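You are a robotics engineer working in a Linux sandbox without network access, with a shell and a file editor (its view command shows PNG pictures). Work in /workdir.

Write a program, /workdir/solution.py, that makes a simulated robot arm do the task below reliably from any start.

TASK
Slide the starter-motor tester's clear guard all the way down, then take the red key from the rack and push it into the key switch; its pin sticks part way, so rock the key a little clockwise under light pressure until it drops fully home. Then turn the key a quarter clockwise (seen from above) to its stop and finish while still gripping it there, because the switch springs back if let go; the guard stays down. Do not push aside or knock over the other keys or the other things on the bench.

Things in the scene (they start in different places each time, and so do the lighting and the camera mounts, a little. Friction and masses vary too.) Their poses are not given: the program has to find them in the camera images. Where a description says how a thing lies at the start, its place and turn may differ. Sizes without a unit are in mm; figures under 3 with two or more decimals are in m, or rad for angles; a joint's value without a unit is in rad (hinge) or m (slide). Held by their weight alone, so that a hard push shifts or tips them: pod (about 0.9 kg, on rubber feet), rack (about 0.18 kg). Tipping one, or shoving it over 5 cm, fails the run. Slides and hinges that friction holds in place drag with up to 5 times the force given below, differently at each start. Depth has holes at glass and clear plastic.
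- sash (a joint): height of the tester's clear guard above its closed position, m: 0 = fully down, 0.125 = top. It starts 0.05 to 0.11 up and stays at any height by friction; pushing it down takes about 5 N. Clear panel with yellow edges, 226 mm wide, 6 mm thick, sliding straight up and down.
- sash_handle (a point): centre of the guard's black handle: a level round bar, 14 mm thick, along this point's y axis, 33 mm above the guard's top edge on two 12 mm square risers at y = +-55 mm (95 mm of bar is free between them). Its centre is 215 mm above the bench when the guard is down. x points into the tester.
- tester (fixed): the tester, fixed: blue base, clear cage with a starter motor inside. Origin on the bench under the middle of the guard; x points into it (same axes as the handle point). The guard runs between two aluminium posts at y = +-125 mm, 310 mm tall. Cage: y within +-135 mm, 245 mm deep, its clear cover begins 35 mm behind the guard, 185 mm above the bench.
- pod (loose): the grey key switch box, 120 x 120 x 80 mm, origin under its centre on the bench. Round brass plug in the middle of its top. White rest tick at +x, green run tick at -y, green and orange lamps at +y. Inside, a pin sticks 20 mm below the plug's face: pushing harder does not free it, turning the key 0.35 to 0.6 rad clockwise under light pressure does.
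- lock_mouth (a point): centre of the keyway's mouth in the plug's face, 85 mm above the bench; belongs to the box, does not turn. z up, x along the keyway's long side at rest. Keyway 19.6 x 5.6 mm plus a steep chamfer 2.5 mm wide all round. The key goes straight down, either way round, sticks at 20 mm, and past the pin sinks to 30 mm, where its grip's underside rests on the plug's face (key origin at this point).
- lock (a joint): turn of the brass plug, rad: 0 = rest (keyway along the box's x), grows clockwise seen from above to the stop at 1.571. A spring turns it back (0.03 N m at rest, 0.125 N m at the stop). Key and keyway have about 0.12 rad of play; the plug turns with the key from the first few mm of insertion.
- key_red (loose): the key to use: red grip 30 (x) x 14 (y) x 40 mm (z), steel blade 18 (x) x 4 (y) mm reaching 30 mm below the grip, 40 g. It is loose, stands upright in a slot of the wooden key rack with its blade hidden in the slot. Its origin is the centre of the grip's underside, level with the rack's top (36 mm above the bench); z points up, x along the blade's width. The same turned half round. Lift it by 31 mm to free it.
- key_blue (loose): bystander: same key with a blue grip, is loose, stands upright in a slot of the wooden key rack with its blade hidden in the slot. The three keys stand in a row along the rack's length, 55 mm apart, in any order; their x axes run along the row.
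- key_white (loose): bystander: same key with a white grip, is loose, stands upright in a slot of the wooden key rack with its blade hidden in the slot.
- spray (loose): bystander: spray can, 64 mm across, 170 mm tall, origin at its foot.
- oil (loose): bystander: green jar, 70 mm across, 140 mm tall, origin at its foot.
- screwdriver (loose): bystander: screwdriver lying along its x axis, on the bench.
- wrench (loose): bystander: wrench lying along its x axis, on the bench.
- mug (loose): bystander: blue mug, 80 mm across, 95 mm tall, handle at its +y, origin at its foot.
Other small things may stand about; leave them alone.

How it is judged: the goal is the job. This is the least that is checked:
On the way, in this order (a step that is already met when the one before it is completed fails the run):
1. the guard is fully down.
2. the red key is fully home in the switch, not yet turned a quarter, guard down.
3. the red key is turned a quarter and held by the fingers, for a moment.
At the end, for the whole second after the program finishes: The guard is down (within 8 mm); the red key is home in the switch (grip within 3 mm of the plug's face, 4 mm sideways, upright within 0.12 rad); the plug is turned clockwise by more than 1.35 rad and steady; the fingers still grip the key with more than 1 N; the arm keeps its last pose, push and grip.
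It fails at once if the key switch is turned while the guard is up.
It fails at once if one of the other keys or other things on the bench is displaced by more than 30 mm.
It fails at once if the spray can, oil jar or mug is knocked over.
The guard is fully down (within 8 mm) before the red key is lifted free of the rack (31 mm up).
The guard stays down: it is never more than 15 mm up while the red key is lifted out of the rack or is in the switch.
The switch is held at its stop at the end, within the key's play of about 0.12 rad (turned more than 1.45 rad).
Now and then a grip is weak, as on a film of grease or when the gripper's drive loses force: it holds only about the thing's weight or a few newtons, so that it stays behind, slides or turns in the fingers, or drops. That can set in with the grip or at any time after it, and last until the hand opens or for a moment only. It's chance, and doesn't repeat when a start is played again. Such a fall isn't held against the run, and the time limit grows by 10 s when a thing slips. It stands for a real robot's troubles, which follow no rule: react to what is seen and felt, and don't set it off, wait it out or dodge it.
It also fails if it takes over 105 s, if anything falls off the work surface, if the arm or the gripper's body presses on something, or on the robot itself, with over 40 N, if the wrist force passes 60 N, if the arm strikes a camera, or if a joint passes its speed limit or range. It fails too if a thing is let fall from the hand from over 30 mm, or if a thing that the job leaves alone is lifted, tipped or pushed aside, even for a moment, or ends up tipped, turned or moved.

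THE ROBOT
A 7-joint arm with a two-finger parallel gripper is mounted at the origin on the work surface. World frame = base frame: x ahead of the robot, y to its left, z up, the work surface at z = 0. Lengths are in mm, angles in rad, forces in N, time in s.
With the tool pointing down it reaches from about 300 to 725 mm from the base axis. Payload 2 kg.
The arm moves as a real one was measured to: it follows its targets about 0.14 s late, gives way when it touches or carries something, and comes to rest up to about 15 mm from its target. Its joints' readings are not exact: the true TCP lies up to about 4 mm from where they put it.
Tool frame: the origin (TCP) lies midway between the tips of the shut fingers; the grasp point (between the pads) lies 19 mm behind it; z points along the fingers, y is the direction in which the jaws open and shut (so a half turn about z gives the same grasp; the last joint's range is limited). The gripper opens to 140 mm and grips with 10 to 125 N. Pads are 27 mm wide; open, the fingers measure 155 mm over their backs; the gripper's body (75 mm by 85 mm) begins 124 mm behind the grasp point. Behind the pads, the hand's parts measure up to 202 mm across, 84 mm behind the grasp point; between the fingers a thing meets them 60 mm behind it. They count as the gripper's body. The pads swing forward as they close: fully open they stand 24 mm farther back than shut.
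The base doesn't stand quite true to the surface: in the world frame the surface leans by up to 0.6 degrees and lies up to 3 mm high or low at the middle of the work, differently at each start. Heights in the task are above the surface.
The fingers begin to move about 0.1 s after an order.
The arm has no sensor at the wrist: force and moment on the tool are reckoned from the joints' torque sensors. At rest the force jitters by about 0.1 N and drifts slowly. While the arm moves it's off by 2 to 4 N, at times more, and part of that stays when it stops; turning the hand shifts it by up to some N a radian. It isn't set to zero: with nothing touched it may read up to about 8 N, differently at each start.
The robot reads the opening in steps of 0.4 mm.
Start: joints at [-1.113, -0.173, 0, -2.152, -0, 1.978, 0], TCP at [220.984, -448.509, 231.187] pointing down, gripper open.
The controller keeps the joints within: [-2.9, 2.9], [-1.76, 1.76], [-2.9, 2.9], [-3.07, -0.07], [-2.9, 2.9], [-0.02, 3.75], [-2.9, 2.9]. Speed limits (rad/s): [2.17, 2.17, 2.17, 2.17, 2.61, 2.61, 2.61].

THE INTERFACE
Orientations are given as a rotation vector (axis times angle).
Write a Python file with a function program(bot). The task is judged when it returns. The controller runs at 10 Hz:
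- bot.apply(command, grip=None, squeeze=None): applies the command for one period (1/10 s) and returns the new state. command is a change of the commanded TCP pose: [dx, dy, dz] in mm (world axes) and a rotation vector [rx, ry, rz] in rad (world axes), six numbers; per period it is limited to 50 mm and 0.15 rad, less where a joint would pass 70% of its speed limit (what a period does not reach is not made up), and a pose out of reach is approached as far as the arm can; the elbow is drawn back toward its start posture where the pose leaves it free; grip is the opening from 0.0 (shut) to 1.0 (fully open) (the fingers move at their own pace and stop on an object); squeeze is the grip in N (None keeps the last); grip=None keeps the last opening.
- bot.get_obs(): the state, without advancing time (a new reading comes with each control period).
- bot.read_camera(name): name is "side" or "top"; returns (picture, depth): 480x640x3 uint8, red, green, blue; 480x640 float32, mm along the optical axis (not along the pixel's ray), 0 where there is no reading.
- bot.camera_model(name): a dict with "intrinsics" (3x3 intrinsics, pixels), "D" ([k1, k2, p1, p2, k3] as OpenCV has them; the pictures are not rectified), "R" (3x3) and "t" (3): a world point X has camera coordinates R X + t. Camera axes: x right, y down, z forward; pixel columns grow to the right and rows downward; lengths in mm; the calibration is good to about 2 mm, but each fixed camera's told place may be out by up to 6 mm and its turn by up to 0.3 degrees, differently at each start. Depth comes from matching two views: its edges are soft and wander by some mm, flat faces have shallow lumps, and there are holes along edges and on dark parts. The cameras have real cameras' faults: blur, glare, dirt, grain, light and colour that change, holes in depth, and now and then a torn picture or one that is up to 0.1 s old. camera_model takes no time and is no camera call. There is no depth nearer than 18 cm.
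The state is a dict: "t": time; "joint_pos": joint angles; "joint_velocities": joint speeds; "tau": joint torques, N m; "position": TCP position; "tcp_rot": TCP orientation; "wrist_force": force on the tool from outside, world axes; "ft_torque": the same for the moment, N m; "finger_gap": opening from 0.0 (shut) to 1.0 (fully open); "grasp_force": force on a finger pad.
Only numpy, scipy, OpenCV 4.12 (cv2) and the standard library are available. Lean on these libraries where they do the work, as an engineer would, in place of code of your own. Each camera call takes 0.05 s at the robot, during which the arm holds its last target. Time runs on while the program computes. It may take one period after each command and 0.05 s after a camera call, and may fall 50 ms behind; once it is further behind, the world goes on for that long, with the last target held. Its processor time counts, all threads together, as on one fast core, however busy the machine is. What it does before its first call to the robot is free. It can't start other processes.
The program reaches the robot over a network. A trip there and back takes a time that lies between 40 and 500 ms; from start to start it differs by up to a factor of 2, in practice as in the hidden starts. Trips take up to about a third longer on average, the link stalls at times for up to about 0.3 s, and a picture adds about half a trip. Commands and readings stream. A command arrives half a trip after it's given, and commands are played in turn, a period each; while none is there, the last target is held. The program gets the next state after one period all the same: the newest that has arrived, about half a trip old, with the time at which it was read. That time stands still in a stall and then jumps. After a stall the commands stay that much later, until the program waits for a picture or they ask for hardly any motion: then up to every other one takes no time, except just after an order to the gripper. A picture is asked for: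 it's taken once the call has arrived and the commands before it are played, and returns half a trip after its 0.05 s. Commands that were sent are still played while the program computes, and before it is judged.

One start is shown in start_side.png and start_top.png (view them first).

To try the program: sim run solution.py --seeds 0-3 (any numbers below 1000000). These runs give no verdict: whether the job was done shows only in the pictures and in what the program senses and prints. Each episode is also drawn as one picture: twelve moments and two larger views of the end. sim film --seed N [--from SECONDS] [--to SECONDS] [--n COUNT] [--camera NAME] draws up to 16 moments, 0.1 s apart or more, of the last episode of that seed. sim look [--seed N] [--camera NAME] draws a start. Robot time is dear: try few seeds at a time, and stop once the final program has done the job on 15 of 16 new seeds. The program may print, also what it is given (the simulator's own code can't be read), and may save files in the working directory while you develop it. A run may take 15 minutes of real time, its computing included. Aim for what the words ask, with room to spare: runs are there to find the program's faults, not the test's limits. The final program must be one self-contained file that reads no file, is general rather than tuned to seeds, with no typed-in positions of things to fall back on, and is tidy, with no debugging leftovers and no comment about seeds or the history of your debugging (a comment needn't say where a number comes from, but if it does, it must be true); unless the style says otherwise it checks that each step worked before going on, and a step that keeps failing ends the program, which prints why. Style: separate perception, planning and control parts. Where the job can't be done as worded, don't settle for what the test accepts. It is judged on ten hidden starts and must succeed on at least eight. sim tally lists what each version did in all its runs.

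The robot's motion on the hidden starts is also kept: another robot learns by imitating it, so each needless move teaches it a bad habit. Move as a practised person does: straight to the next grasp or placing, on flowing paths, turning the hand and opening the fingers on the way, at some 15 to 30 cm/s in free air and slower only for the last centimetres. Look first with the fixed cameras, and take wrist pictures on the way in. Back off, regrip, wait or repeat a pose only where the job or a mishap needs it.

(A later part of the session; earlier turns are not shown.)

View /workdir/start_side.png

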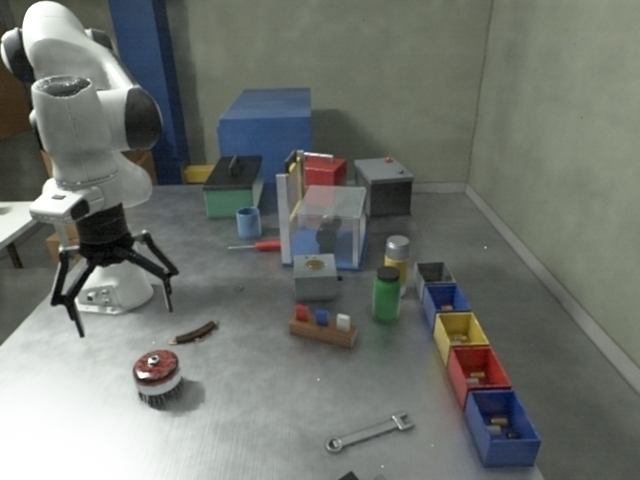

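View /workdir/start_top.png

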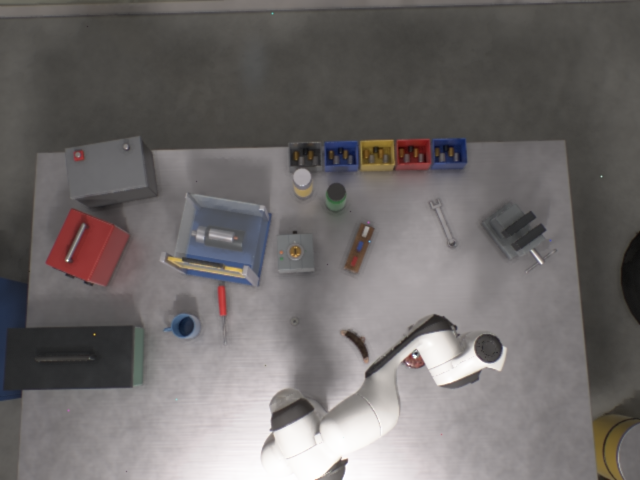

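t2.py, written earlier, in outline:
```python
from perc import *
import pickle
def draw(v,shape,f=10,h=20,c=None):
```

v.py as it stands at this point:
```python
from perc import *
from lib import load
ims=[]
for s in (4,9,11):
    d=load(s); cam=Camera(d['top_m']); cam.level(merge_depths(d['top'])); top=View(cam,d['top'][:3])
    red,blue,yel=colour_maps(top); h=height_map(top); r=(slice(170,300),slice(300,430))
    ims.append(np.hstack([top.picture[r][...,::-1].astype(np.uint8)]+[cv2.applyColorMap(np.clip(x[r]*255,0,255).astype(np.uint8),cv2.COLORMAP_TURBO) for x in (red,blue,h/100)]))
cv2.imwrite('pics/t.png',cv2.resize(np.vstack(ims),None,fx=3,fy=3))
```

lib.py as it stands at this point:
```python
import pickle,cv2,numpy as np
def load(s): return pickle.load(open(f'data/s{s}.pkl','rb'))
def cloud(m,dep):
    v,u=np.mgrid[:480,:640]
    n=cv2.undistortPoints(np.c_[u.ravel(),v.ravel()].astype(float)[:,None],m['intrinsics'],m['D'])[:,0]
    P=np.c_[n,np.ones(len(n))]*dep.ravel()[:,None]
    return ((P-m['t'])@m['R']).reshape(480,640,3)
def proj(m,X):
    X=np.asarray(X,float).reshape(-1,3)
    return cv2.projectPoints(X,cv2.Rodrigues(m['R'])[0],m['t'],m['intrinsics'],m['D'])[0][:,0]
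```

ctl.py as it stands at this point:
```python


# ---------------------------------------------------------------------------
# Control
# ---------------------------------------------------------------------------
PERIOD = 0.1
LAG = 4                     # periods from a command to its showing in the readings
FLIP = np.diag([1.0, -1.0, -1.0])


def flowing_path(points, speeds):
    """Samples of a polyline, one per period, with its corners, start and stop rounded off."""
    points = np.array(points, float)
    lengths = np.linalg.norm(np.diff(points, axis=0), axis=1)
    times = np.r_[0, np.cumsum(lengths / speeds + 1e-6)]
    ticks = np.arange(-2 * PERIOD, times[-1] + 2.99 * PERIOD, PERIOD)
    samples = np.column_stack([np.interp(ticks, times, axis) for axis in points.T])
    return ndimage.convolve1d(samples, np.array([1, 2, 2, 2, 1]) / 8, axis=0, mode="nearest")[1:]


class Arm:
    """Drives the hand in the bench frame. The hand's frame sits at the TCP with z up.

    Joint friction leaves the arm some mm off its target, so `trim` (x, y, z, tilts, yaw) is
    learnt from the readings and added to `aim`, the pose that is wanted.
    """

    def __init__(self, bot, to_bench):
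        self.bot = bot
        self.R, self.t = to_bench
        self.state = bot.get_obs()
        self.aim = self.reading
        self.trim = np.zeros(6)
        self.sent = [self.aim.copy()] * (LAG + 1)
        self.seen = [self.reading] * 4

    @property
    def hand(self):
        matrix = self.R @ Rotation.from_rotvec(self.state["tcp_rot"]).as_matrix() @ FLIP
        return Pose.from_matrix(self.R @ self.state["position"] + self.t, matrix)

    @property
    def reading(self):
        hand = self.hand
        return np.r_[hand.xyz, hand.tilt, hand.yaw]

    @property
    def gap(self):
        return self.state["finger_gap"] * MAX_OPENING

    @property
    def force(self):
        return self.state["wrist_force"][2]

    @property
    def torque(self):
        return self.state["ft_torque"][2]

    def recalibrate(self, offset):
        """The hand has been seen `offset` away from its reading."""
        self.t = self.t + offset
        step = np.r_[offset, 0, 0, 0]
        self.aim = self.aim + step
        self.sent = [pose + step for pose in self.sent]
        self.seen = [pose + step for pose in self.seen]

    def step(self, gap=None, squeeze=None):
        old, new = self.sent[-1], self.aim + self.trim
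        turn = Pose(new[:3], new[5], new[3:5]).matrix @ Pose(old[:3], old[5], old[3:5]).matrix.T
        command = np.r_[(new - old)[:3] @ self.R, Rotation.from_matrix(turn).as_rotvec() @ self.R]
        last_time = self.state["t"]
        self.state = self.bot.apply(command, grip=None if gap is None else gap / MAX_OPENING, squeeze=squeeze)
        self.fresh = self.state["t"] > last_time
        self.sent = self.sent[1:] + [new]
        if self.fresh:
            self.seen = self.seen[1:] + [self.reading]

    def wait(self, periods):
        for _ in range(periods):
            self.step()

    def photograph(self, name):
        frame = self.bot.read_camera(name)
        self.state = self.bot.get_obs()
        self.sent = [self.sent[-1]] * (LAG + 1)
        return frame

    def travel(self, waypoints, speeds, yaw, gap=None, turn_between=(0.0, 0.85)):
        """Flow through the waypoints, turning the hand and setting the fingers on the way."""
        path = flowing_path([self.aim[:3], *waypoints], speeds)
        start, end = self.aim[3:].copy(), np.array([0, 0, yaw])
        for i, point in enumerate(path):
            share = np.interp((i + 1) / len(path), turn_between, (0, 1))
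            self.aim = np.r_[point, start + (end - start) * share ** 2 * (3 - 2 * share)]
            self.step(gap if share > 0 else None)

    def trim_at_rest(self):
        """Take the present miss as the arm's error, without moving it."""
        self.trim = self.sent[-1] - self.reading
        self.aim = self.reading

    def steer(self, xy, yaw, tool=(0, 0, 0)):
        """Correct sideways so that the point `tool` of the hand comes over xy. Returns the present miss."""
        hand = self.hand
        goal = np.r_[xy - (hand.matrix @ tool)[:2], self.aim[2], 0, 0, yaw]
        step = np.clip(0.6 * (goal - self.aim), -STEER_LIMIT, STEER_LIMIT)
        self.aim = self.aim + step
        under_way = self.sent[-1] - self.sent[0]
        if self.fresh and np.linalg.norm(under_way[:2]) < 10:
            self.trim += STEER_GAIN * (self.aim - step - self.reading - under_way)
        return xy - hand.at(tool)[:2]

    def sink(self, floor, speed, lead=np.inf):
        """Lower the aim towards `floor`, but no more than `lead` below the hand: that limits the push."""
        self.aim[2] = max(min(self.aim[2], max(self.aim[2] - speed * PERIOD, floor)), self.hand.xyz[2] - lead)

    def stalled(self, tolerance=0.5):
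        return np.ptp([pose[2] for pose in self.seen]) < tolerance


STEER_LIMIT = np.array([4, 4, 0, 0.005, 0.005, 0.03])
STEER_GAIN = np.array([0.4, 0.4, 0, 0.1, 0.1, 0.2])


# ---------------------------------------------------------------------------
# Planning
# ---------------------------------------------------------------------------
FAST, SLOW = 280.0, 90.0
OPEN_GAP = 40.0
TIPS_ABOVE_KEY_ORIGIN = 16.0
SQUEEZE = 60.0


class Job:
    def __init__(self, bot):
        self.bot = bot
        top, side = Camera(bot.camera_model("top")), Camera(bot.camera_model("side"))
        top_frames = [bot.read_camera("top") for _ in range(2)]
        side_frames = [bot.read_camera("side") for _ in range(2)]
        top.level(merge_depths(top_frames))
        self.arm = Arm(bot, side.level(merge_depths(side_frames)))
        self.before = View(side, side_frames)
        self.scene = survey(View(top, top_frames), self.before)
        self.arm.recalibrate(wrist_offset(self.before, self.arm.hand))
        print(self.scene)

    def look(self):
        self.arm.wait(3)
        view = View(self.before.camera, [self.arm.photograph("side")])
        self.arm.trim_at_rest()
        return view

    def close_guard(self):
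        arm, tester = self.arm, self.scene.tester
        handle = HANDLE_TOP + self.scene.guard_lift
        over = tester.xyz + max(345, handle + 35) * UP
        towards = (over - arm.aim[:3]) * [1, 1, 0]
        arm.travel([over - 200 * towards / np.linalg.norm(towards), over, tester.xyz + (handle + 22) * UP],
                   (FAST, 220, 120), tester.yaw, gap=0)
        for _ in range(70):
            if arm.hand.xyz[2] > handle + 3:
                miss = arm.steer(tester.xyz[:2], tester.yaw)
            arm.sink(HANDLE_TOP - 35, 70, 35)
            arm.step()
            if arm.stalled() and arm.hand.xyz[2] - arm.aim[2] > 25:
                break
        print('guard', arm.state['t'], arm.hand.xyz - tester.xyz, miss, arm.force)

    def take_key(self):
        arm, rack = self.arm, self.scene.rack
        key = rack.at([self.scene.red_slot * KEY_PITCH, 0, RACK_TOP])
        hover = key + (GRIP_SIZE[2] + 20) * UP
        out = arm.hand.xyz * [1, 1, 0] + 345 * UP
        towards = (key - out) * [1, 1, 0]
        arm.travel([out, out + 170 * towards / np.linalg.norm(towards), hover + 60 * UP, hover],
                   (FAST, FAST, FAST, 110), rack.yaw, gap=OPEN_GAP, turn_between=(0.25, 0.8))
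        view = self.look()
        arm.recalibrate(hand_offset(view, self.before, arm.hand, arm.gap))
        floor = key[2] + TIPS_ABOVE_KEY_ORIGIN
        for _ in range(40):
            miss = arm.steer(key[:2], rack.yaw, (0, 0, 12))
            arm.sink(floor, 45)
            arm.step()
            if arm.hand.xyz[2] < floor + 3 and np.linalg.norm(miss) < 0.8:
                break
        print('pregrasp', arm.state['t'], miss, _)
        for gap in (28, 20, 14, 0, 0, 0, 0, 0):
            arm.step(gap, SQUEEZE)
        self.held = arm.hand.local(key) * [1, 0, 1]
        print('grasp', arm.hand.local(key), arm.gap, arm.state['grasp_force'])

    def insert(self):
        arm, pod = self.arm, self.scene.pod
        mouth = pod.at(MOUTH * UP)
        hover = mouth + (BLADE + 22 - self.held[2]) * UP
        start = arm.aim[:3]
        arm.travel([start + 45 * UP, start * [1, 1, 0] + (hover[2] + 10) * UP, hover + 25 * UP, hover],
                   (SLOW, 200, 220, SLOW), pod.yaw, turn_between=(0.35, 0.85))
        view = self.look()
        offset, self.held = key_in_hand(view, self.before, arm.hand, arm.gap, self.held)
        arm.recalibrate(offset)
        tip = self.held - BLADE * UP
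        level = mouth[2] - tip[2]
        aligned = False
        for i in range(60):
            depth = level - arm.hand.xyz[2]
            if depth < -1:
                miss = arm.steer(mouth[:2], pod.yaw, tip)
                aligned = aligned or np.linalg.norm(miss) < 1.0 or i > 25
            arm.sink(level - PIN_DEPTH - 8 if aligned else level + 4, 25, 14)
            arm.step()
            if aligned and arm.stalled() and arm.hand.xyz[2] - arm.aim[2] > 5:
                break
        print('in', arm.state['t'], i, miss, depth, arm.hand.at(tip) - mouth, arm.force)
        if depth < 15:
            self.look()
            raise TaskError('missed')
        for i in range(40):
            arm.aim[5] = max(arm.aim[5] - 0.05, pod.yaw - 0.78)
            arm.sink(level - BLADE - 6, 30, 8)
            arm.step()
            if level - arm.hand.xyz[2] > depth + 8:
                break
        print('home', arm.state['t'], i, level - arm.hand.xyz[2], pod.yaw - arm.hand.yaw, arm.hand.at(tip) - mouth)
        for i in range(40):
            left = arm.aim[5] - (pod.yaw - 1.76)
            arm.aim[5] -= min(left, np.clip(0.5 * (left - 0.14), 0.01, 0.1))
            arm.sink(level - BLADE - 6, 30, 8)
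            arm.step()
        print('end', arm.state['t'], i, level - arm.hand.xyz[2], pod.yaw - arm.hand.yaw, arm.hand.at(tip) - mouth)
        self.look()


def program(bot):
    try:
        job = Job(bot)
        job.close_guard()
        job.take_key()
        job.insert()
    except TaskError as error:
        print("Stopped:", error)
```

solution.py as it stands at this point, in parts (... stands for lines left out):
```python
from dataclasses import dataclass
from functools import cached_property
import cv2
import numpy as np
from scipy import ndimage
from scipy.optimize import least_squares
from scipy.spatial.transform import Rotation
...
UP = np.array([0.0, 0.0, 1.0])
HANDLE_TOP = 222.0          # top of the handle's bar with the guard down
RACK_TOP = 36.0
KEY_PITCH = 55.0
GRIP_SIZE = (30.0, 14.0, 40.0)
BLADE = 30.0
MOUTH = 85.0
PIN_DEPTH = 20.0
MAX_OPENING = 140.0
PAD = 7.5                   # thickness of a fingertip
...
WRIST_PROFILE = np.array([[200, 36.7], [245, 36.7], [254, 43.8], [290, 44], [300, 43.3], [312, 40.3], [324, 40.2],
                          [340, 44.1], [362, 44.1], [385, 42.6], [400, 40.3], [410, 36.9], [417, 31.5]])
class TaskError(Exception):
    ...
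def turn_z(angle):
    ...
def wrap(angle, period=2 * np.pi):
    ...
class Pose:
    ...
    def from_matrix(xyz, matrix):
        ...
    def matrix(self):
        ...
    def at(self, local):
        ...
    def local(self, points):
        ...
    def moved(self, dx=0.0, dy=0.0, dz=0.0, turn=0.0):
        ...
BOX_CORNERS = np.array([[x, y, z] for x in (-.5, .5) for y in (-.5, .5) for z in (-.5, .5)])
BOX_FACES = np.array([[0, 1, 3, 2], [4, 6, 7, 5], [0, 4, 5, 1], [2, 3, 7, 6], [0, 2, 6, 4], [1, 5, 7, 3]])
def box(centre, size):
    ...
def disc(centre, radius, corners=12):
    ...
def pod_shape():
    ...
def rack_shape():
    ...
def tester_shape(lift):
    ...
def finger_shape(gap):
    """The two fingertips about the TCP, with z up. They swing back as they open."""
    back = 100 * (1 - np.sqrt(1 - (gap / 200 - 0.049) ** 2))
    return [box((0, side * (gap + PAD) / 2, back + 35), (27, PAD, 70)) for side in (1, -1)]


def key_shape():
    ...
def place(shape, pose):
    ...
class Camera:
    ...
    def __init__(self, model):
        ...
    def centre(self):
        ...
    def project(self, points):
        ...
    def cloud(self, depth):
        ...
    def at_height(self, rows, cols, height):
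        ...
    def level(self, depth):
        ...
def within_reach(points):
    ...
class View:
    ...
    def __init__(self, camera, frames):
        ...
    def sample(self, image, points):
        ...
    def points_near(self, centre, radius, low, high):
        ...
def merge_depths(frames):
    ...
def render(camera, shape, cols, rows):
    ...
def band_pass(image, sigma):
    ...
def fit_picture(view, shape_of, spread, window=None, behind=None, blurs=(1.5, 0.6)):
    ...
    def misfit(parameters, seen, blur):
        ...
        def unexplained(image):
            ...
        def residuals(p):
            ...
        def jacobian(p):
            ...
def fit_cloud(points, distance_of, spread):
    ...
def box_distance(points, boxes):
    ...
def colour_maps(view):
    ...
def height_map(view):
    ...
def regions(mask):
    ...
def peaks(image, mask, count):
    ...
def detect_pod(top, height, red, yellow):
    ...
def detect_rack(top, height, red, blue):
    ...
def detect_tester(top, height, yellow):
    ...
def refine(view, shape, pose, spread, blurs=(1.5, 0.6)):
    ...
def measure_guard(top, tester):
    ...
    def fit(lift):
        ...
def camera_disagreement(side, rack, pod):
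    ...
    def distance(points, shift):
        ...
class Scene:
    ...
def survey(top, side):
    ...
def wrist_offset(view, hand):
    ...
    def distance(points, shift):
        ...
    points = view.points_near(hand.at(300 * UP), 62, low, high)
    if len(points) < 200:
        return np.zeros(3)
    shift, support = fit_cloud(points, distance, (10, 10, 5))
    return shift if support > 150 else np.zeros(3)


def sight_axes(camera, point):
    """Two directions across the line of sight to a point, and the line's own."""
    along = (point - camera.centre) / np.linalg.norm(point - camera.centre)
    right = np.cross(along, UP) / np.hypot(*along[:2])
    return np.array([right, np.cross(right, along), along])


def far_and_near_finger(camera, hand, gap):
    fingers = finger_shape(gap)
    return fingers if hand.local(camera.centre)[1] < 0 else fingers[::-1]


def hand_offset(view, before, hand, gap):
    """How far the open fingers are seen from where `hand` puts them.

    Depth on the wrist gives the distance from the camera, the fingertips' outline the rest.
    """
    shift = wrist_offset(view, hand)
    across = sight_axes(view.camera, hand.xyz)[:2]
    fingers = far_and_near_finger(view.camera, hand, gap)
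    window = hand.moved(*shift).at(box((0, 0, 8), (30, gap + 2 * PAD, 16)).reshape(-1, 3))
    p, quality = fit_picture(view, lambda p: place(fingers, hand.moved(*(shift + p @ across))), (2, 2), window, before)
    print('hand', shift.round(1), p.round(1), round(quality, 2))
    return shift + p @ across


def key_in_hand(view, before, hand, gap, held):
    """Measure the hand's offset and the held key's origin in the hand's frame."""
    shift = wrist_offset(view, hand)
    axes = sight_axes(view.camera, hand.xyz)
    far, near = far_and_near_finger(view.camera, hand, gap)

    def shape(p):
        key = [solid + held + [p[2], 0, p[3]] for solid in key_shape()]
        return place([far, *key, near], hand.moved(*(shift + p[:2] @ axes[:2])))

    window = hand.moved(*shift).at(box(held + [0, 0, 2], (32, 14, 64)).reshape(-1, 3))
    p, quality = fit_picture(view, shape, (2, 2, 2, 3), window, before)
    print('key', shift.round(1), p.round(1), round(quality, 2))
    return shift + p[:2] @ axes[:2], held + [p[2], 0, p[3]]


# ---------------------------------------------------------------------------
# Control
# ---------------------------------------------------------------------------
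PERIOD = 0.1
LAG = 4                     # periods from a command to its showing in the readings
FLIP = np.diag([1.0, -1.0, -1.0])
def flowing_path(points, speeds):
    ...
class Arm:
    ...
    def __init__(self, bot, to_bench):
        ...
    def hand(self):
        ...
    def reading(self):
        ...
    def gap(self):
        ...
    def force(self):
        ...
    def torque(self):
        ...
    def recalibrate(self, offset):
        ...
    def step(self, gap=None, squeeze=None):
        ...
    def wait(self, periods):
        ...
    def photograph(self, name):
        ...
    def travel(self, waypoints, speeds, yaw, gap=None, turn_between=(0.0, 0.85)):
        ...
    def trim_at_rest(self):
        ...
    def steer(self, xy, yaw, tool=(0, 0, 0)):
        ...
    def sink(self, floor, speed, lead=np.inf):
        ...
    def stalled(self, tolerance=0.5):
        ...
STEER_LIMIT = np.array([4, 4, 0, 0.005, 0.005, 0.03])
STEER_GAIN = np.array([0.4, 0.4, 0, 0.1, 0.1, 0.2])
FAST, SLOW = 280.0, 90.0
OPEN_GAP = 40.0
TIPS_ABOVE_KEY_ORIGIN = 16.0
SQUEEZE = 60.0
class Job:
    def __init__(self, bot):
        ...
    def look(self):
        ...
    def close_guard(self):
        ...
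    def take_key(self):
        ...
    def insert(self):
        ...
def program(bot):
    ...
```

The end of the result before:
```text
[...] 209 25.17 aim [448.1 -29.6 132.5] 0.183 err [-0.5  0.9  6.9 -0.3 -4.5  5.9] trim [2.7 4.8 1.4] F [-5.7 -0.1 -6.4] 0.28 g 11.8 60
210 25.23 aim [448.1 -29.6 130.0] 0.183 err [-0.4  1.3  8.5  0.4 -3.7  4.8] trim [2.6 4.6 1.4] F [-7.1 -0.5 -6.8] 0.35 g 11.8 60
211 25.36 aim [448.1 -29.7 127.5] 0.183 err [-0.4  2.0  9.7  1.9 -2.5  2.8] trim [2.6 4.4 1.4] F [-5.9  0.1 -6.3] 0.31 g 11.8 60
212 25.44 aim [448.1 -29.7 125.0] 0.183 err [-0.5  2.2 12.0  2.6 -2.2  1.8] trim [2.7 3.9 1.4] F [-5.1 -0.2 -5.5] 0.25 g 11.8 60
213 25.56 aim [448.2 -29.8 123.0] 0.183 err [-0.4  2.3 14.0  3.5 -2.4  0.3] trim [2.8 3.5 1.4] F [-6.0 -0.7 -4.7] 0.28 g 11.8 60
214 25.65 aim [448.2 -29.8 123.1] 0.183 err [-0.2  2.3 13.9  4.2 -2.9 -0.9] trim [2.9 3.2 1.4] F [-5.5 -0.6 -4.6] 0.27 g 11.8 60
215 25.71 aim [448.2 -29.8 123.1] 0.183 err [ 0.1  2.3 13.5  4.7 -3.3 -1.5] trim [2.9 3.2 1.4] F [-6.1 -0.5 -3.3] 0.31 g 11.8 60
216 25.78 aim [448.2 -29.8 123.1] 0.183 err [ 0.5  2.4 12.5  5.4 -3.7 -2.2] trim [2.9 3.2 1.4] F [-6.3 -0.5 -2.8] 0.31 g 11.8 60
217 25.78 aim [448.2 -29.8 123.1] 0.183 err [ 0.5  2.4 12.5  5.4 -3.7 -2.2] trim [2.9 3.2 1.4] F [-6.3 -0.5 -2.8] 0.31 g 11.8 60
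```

```bash
cd /workdir; cat > t2.py <<'E'
from perc import *
import pickle
np.set_printoptions(precision=1,suppress=True,linewidth=200)
def draw(v,shape,f=10,h=20,c=None):
    u0=(v.camera.project(c)-h).astype(int); im=v.picture[u0[1]:u0[1]+2*h,u0[0]:u0[0]+2*h]
    im=cv2.resize(np.clip(im*240/im.max(),0,255).astype(np.uint8),None,fx=f,fy=f,interpolation=cv2.INTER_CUBIC)
    for s in shape: cv2.polylines(im,(((v.camera.project(s)-u0+.5)*f-.5)*16).astype(np.int32),True,(0,255,0),1,cv2.LINE_AA,4)
    return im[...,::-1]
def sheet(ims,n=4,name='t'):
    ims=ims+[ims[0]*0]*(-len(ims)%n)
    cv2.imwrite(f'pics/{name}.png',np.vstack([np.hstack(ims[i:i+n]) for i in range(0,len(ims),n)]))
def handof(o,A): return Pose.from_matrix(A['R']@o['position']+A['t'],A['R']@Rotation.from_rotvec(o['tcp_rot']).as_matrix()@np.diag([1,-1,-1.]))
def loadrun(s):
    d=pickle.load(open(f'data/run{s}.pkl','rb')); side=Camera(d['side_m']); top=Camera(d['top_m'])
    sf=[p[1] for p in d['pics'] if p[0]=='side' and p[3]==0]; tf=[p[1] for p in d['pics'] if p[0]=='top' and p[3]==0]
    side.level(merge_depths(sf)); top.level(merge_depths(tf))
    d['before']=View(side,sf); d['top']=View(top,tf)
    d['looks']=[(View(side,[p[1]]),handof(p[2],p[4]),p[2]['finger_gap']*140,p[3]) for p in d['pics'] if p[0]=='side' and p[3]>0]
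    return d
E
cat > v.py <<'E'
from t2 import *
d=loadrun(0); b=d['before']; ims=[]
v,h,g,_=d['looks'][0]; o=hand_offset(v,b,h,g)
ims+=[draw(v,[],12,25,h.xyz),draw(v,place(finger_shape(g),h.moved(*o)),12,25,h.xyz)]
for v,h,g,_ in d['looks'][1:]:
    o,held=key_in_hand(v,b,h,14,np.array([0,0,-15.]))
    ims+=[draw(v,[],12,25,h.xyz),draw(v,place(finger_shape(14)[1:]+[k+held for k in key_shape()],h.moved(*o)),12,25,h.xyz)]
sheet(ims[::2]+ims[1::2],3)
E
python3 v.py
```

View /workdir/pics/t.png

View /workdir/pics/film_15_0.png

```text
hand [-0.2  0.9 -0.1] [-3.6  1. ] 0.69
key [ 1.9 -1.   2.2] [-2.1  3.5  0.6 -3.3] 0.94
key [ 1.9 -1.2 -2. ] [-1.7 -6.4  0.8  9.9] 0.87
```

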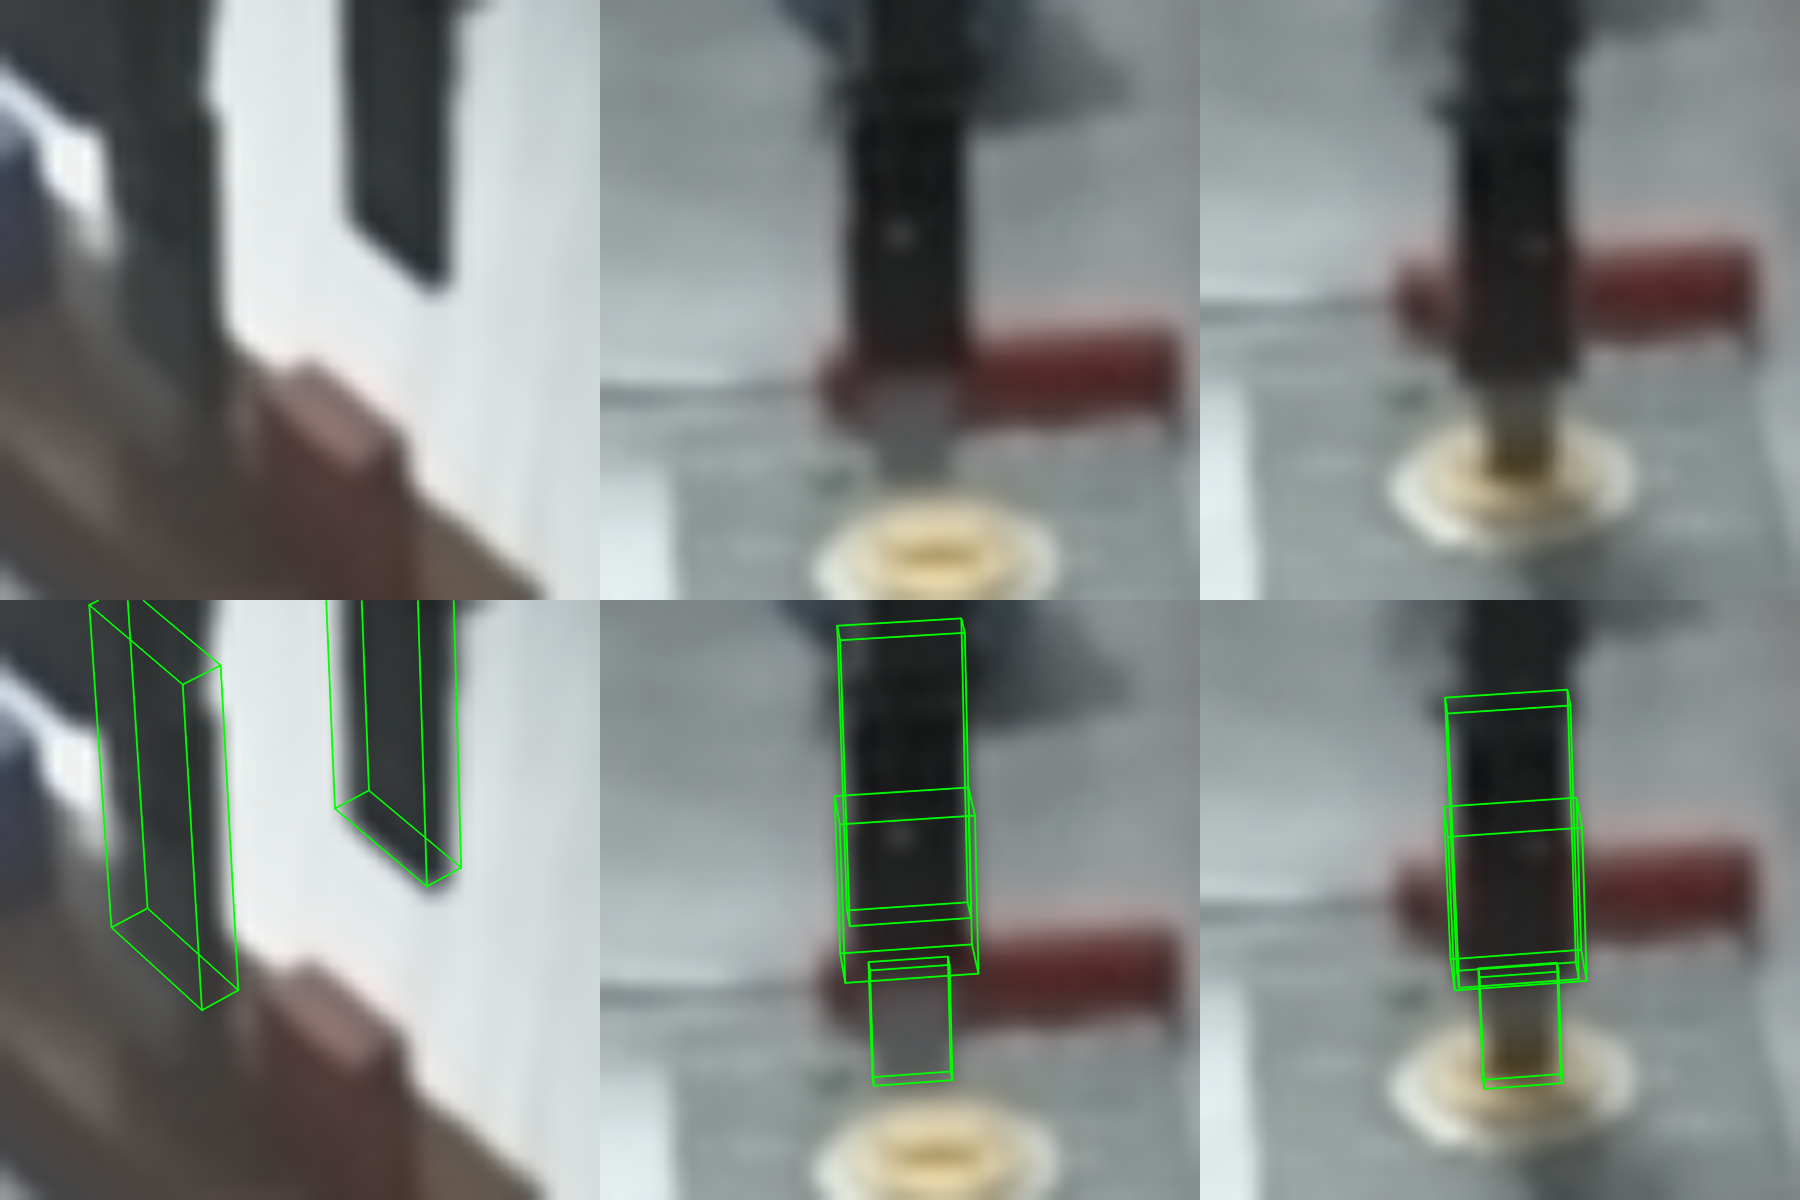

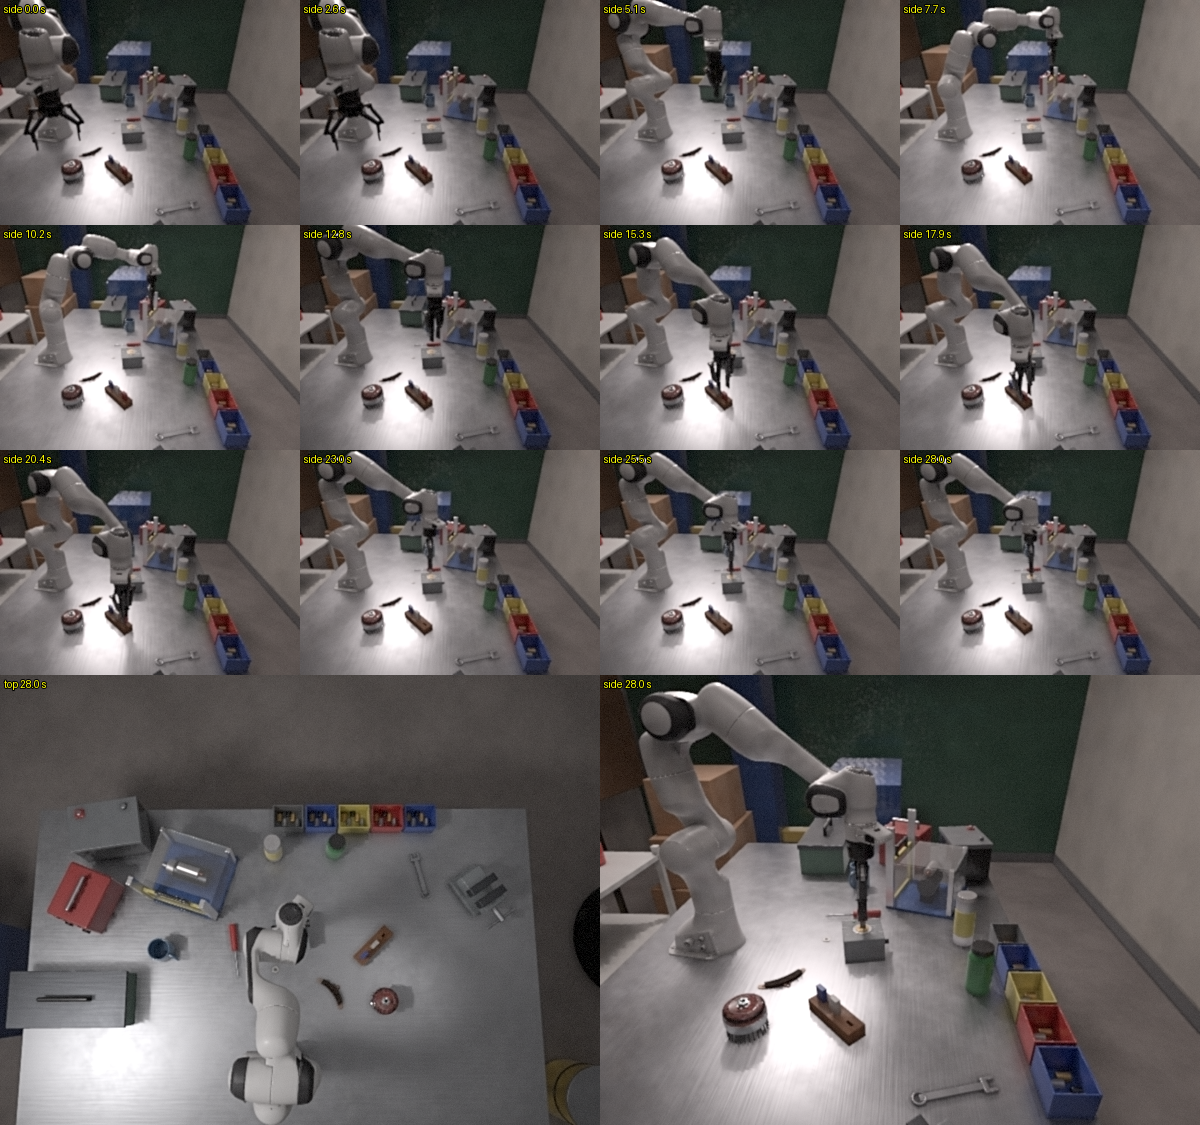

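```bash
cd /workdir; cat > v.py <<'E'
from t2 import *
import glob
def fs(gap,w,th,dg):
    back = 100 * (1 - np.sqrt(1 - (gap / 200 - 0.049) ** 2))
    return [box((0, side * (gap+dg + th) / 2, back + 35), (w, th, 70)) for side in (1, -1)]
items=[]
for f in sorted(glob.glob('data/dyn*')):
    d=pickle.load(open(f,'rb')); cam=Camera(d['side_m']); R,t=cam.level(d['pics'][0][0][1])
    s=0 if abs(load(0)['side_m']['t'][0]-d['side_m']['t'][0])<1e-6 else 1 if 0 else None
E
cat > v.py <<'E'
from t2 import *
from lib import load
import glob
def fs(gap,w,th,dg):
    back = 100 * (1 - np.sqrt(1 - (gap / 200 - 0.049) ** 2))
    return [box((0, side * (gap+dg + th) / 2, back + 35), (w, th, 70)) for side in (1, -1)]
for f in sorted(glob.glob('data/dyn*')):
    d=pickle.load(open(f,'rb')); cam=Camera(d['side_m']); R,t=cam.level(d['pics'][0][0][1])
    g=[load(s) for s in (0,1) if abs(load(s)['side_m']['t'][0]-d['side_m']['t'][0])<1e-6][0]; b=View(cam,g['side'])
    for fr,o,_ in d['pics']:
        v=View(cam,[fr]); h=handof(o,dict(R=R,t=t)); gap=o['finger_gap']*140; sh=wrist_offset(v,h)
        win=h.moved(*sh).at(box((0,0,8),(30,gap+15,16)).reshape(-1,3))
        p,q=fit_picture(v,lambda p:place(fs(gap,24+p[2],7+p[3],p[4]),h.moved(*sh).moved(p[0],0,p[1])),(2,2,3,2,2),win,b)
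        pts=v.points_near(h.xyz,60,h.xyz[2]+8,h.xyz[2]+35); L=h.moved(*sh).moved(p[0],0,p[1]).local(pts); L=L[(abs(L[:,0])<7)&(L[:,1]<-gap/2+4)]
        print('%.1f %.0f'%(h.yaw,gap),sh,p+[0,0,24,7,0],'%.2f'%q,len(L),np.median(-L[:,1]-gap/2))
E
python3 v.py
python3 - <<'E'
s=open('ctl.py').read()
s=s.replace("LAG = 4 ","LAG = 5 ")
s=s.replace("np.linalg.norm(under_way[:2]) < 10","np.linalg.norm(under_way[:2]) < 8")
s=s.replace("STEER_LIMIT = np.array([4, 4, 0, 0.005, 0.005, 0.03])","STEER_LIMIT = np.array([4, 4, 0, 0, 0, 0.03])").replace("[0.4, 0.4, 0, 0.1, 0.1, 0.2]","[0.3, 0.3, 0, 0, 0, 0.15]")
s=s.replace('''    def stalled(self, tolerance=0.5):
        return np.ptp([pose[2] for pose in self.seen]) < tolerance
''','''    def blocked(self, by):
        """True once the hand stands still at least `by` above where it should have got to."""
        due = self.sent[0][2] - self.trim[2]
        return np.ptp([pose[2] for pose in self.seen]) < 0.6 and self.hand.xyz[2] - due > by
''')
s=s.replace("self.seen = [self.reading] * 4","self.seen = [self.reading] * 3")
s=s.replace('''            if arm.hand.xyz[2] > handle + 3:
                miss = arm.steer(tester.xyz[:2], tester.yaw)
            arm.sink(HANDLE_TOP - 35, 70, 35)
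            arm.step()
            if arm.stalled() and arm.hand.xyz[2] - arm.aim[2] > 25:''','''            miss = 0
            arm.sink(HANDLE_TOP - 55, 100 if arm.aim[2] > HANDLE_TOP - 12 else 25, 60)
            arm.step()
            if arm.blocked(12) and arm.hand.xyz[2] < HANDLE_TOP + 10:''')
s=s.replace("np.linalg.norm(miss) < 0.8","np.linalg.norm(miss) < 1.2").replace("arm.sink(floor, 45)","arm.sink(floor, 40)")
s=s.replace("np.linalg.norm(miss) < 1.0 or i > 25","np.linalg.norm(miss) < 1.5 or i > 25").replace("level + 4, 25, 14)","level + 2, 22, 14)")
s=s.replace("if aligned and arm.stalled() and arm.hand.xyz[2] - arm.aim[2] > 5:","if aligned and arm.blocked(4):")
s=s.replace("(0, 0, 0, 0, 0)","")
s=s.replace("(28, 20, 14, 0, 0, 0, 0, 0)","(28, 20, 14, 0, 0, 0)")
open('ctl.py','w').write(s)
s=open('perc.py').read()
s=s.replace("(27, PAD, 70)","(22, PAD, 70)")
a=s.index('def sight_axes'); b=s.index('def far_and')
s=s[:a]+'''def across_sight(camera, point):
    """The level and the upright direction across the line of sight to a point."""
    right = np.cross(point - camera.centre, UP)
    return np.array([right / np.linalg.norm(right), UP])


'''+s[b:]
s=s.replace("sight_axes(view.camera, hand.xyz)[:2]","across_sight(view.camera, hand.xyz)").replace("sight_axes(","across_sight(")
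a=s.index("    def shape(p):\n        key")
s=s[:a]+'''    def shape(p):
        return place([far, *(solid + held for solid in key_shape()), near], hand.moved(*(shift + p @ axes)))

    window = hand.moved(*shift).at(box(held + [0, 0, 2], (32, 14, 64)).reshape(-1, 3))
    p, quality = fit_picture(view, shape, (2, 2), window, before)
    print('key', shift.round(1), p.round(1), round(quality, 2))
    return shift + p @ axes, held
'''
open('perc.py','w').write(s)
E
```

```text
-0.0 42 [ 1.3 -1.5 -0.4] [-2.3 -4.  25.1  2.7  4. ] 0.88 59 6.3506315304347964
-0.0 42 [ 0.2 -1.5  0.9] [-1.  -0.6 24.7 14.8 -7.9] 0.82 53 6.551154591250977
-0.0 14 [ 0.8 -1.6 -1.5] [-1.5 -1.7 25.4  6.4 -0.4] 0.95 50 5.927838656304531
-1.5 42 [ 0.2 -1.6  0.1] [-0.8 -2.3 26.1  7.8  0.8] 0.79 18 5.997133185512434
-1.5 0 [ 0.4 -1.6 -0.8] [-1.1 -1.6 26.1  9.  -1.4] 0.60 17 3.9942734434509637
-0.0 42 [-1.  -0.9  3.9] [-2.1 -4.9 24.9  6.5  0.7] 0.93 38 5.0883711790707356
-0.0 42 [-1.4 -0.7  4.3] [-2.1 -0.  25.8 11.1 -2.3] 0.83 59 5.865168551045713
-0.0 14 [-1.6 -0.6  4. ] [ -1.7  -6.8  26.6   6.1 -10. ] 0.90 51 5.814872472107869
-1.5 42 [-1.9 -0.6  4. ] [-1.5  1.2 15.5  7.7 -0.2] 0.85 5 3.925977282301094
-1.5 0 [-2.4 -0.6  4.2] [-1.1  0.2 36.  10.2 -5.1] 0.50 12 2.4802364426603685
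```

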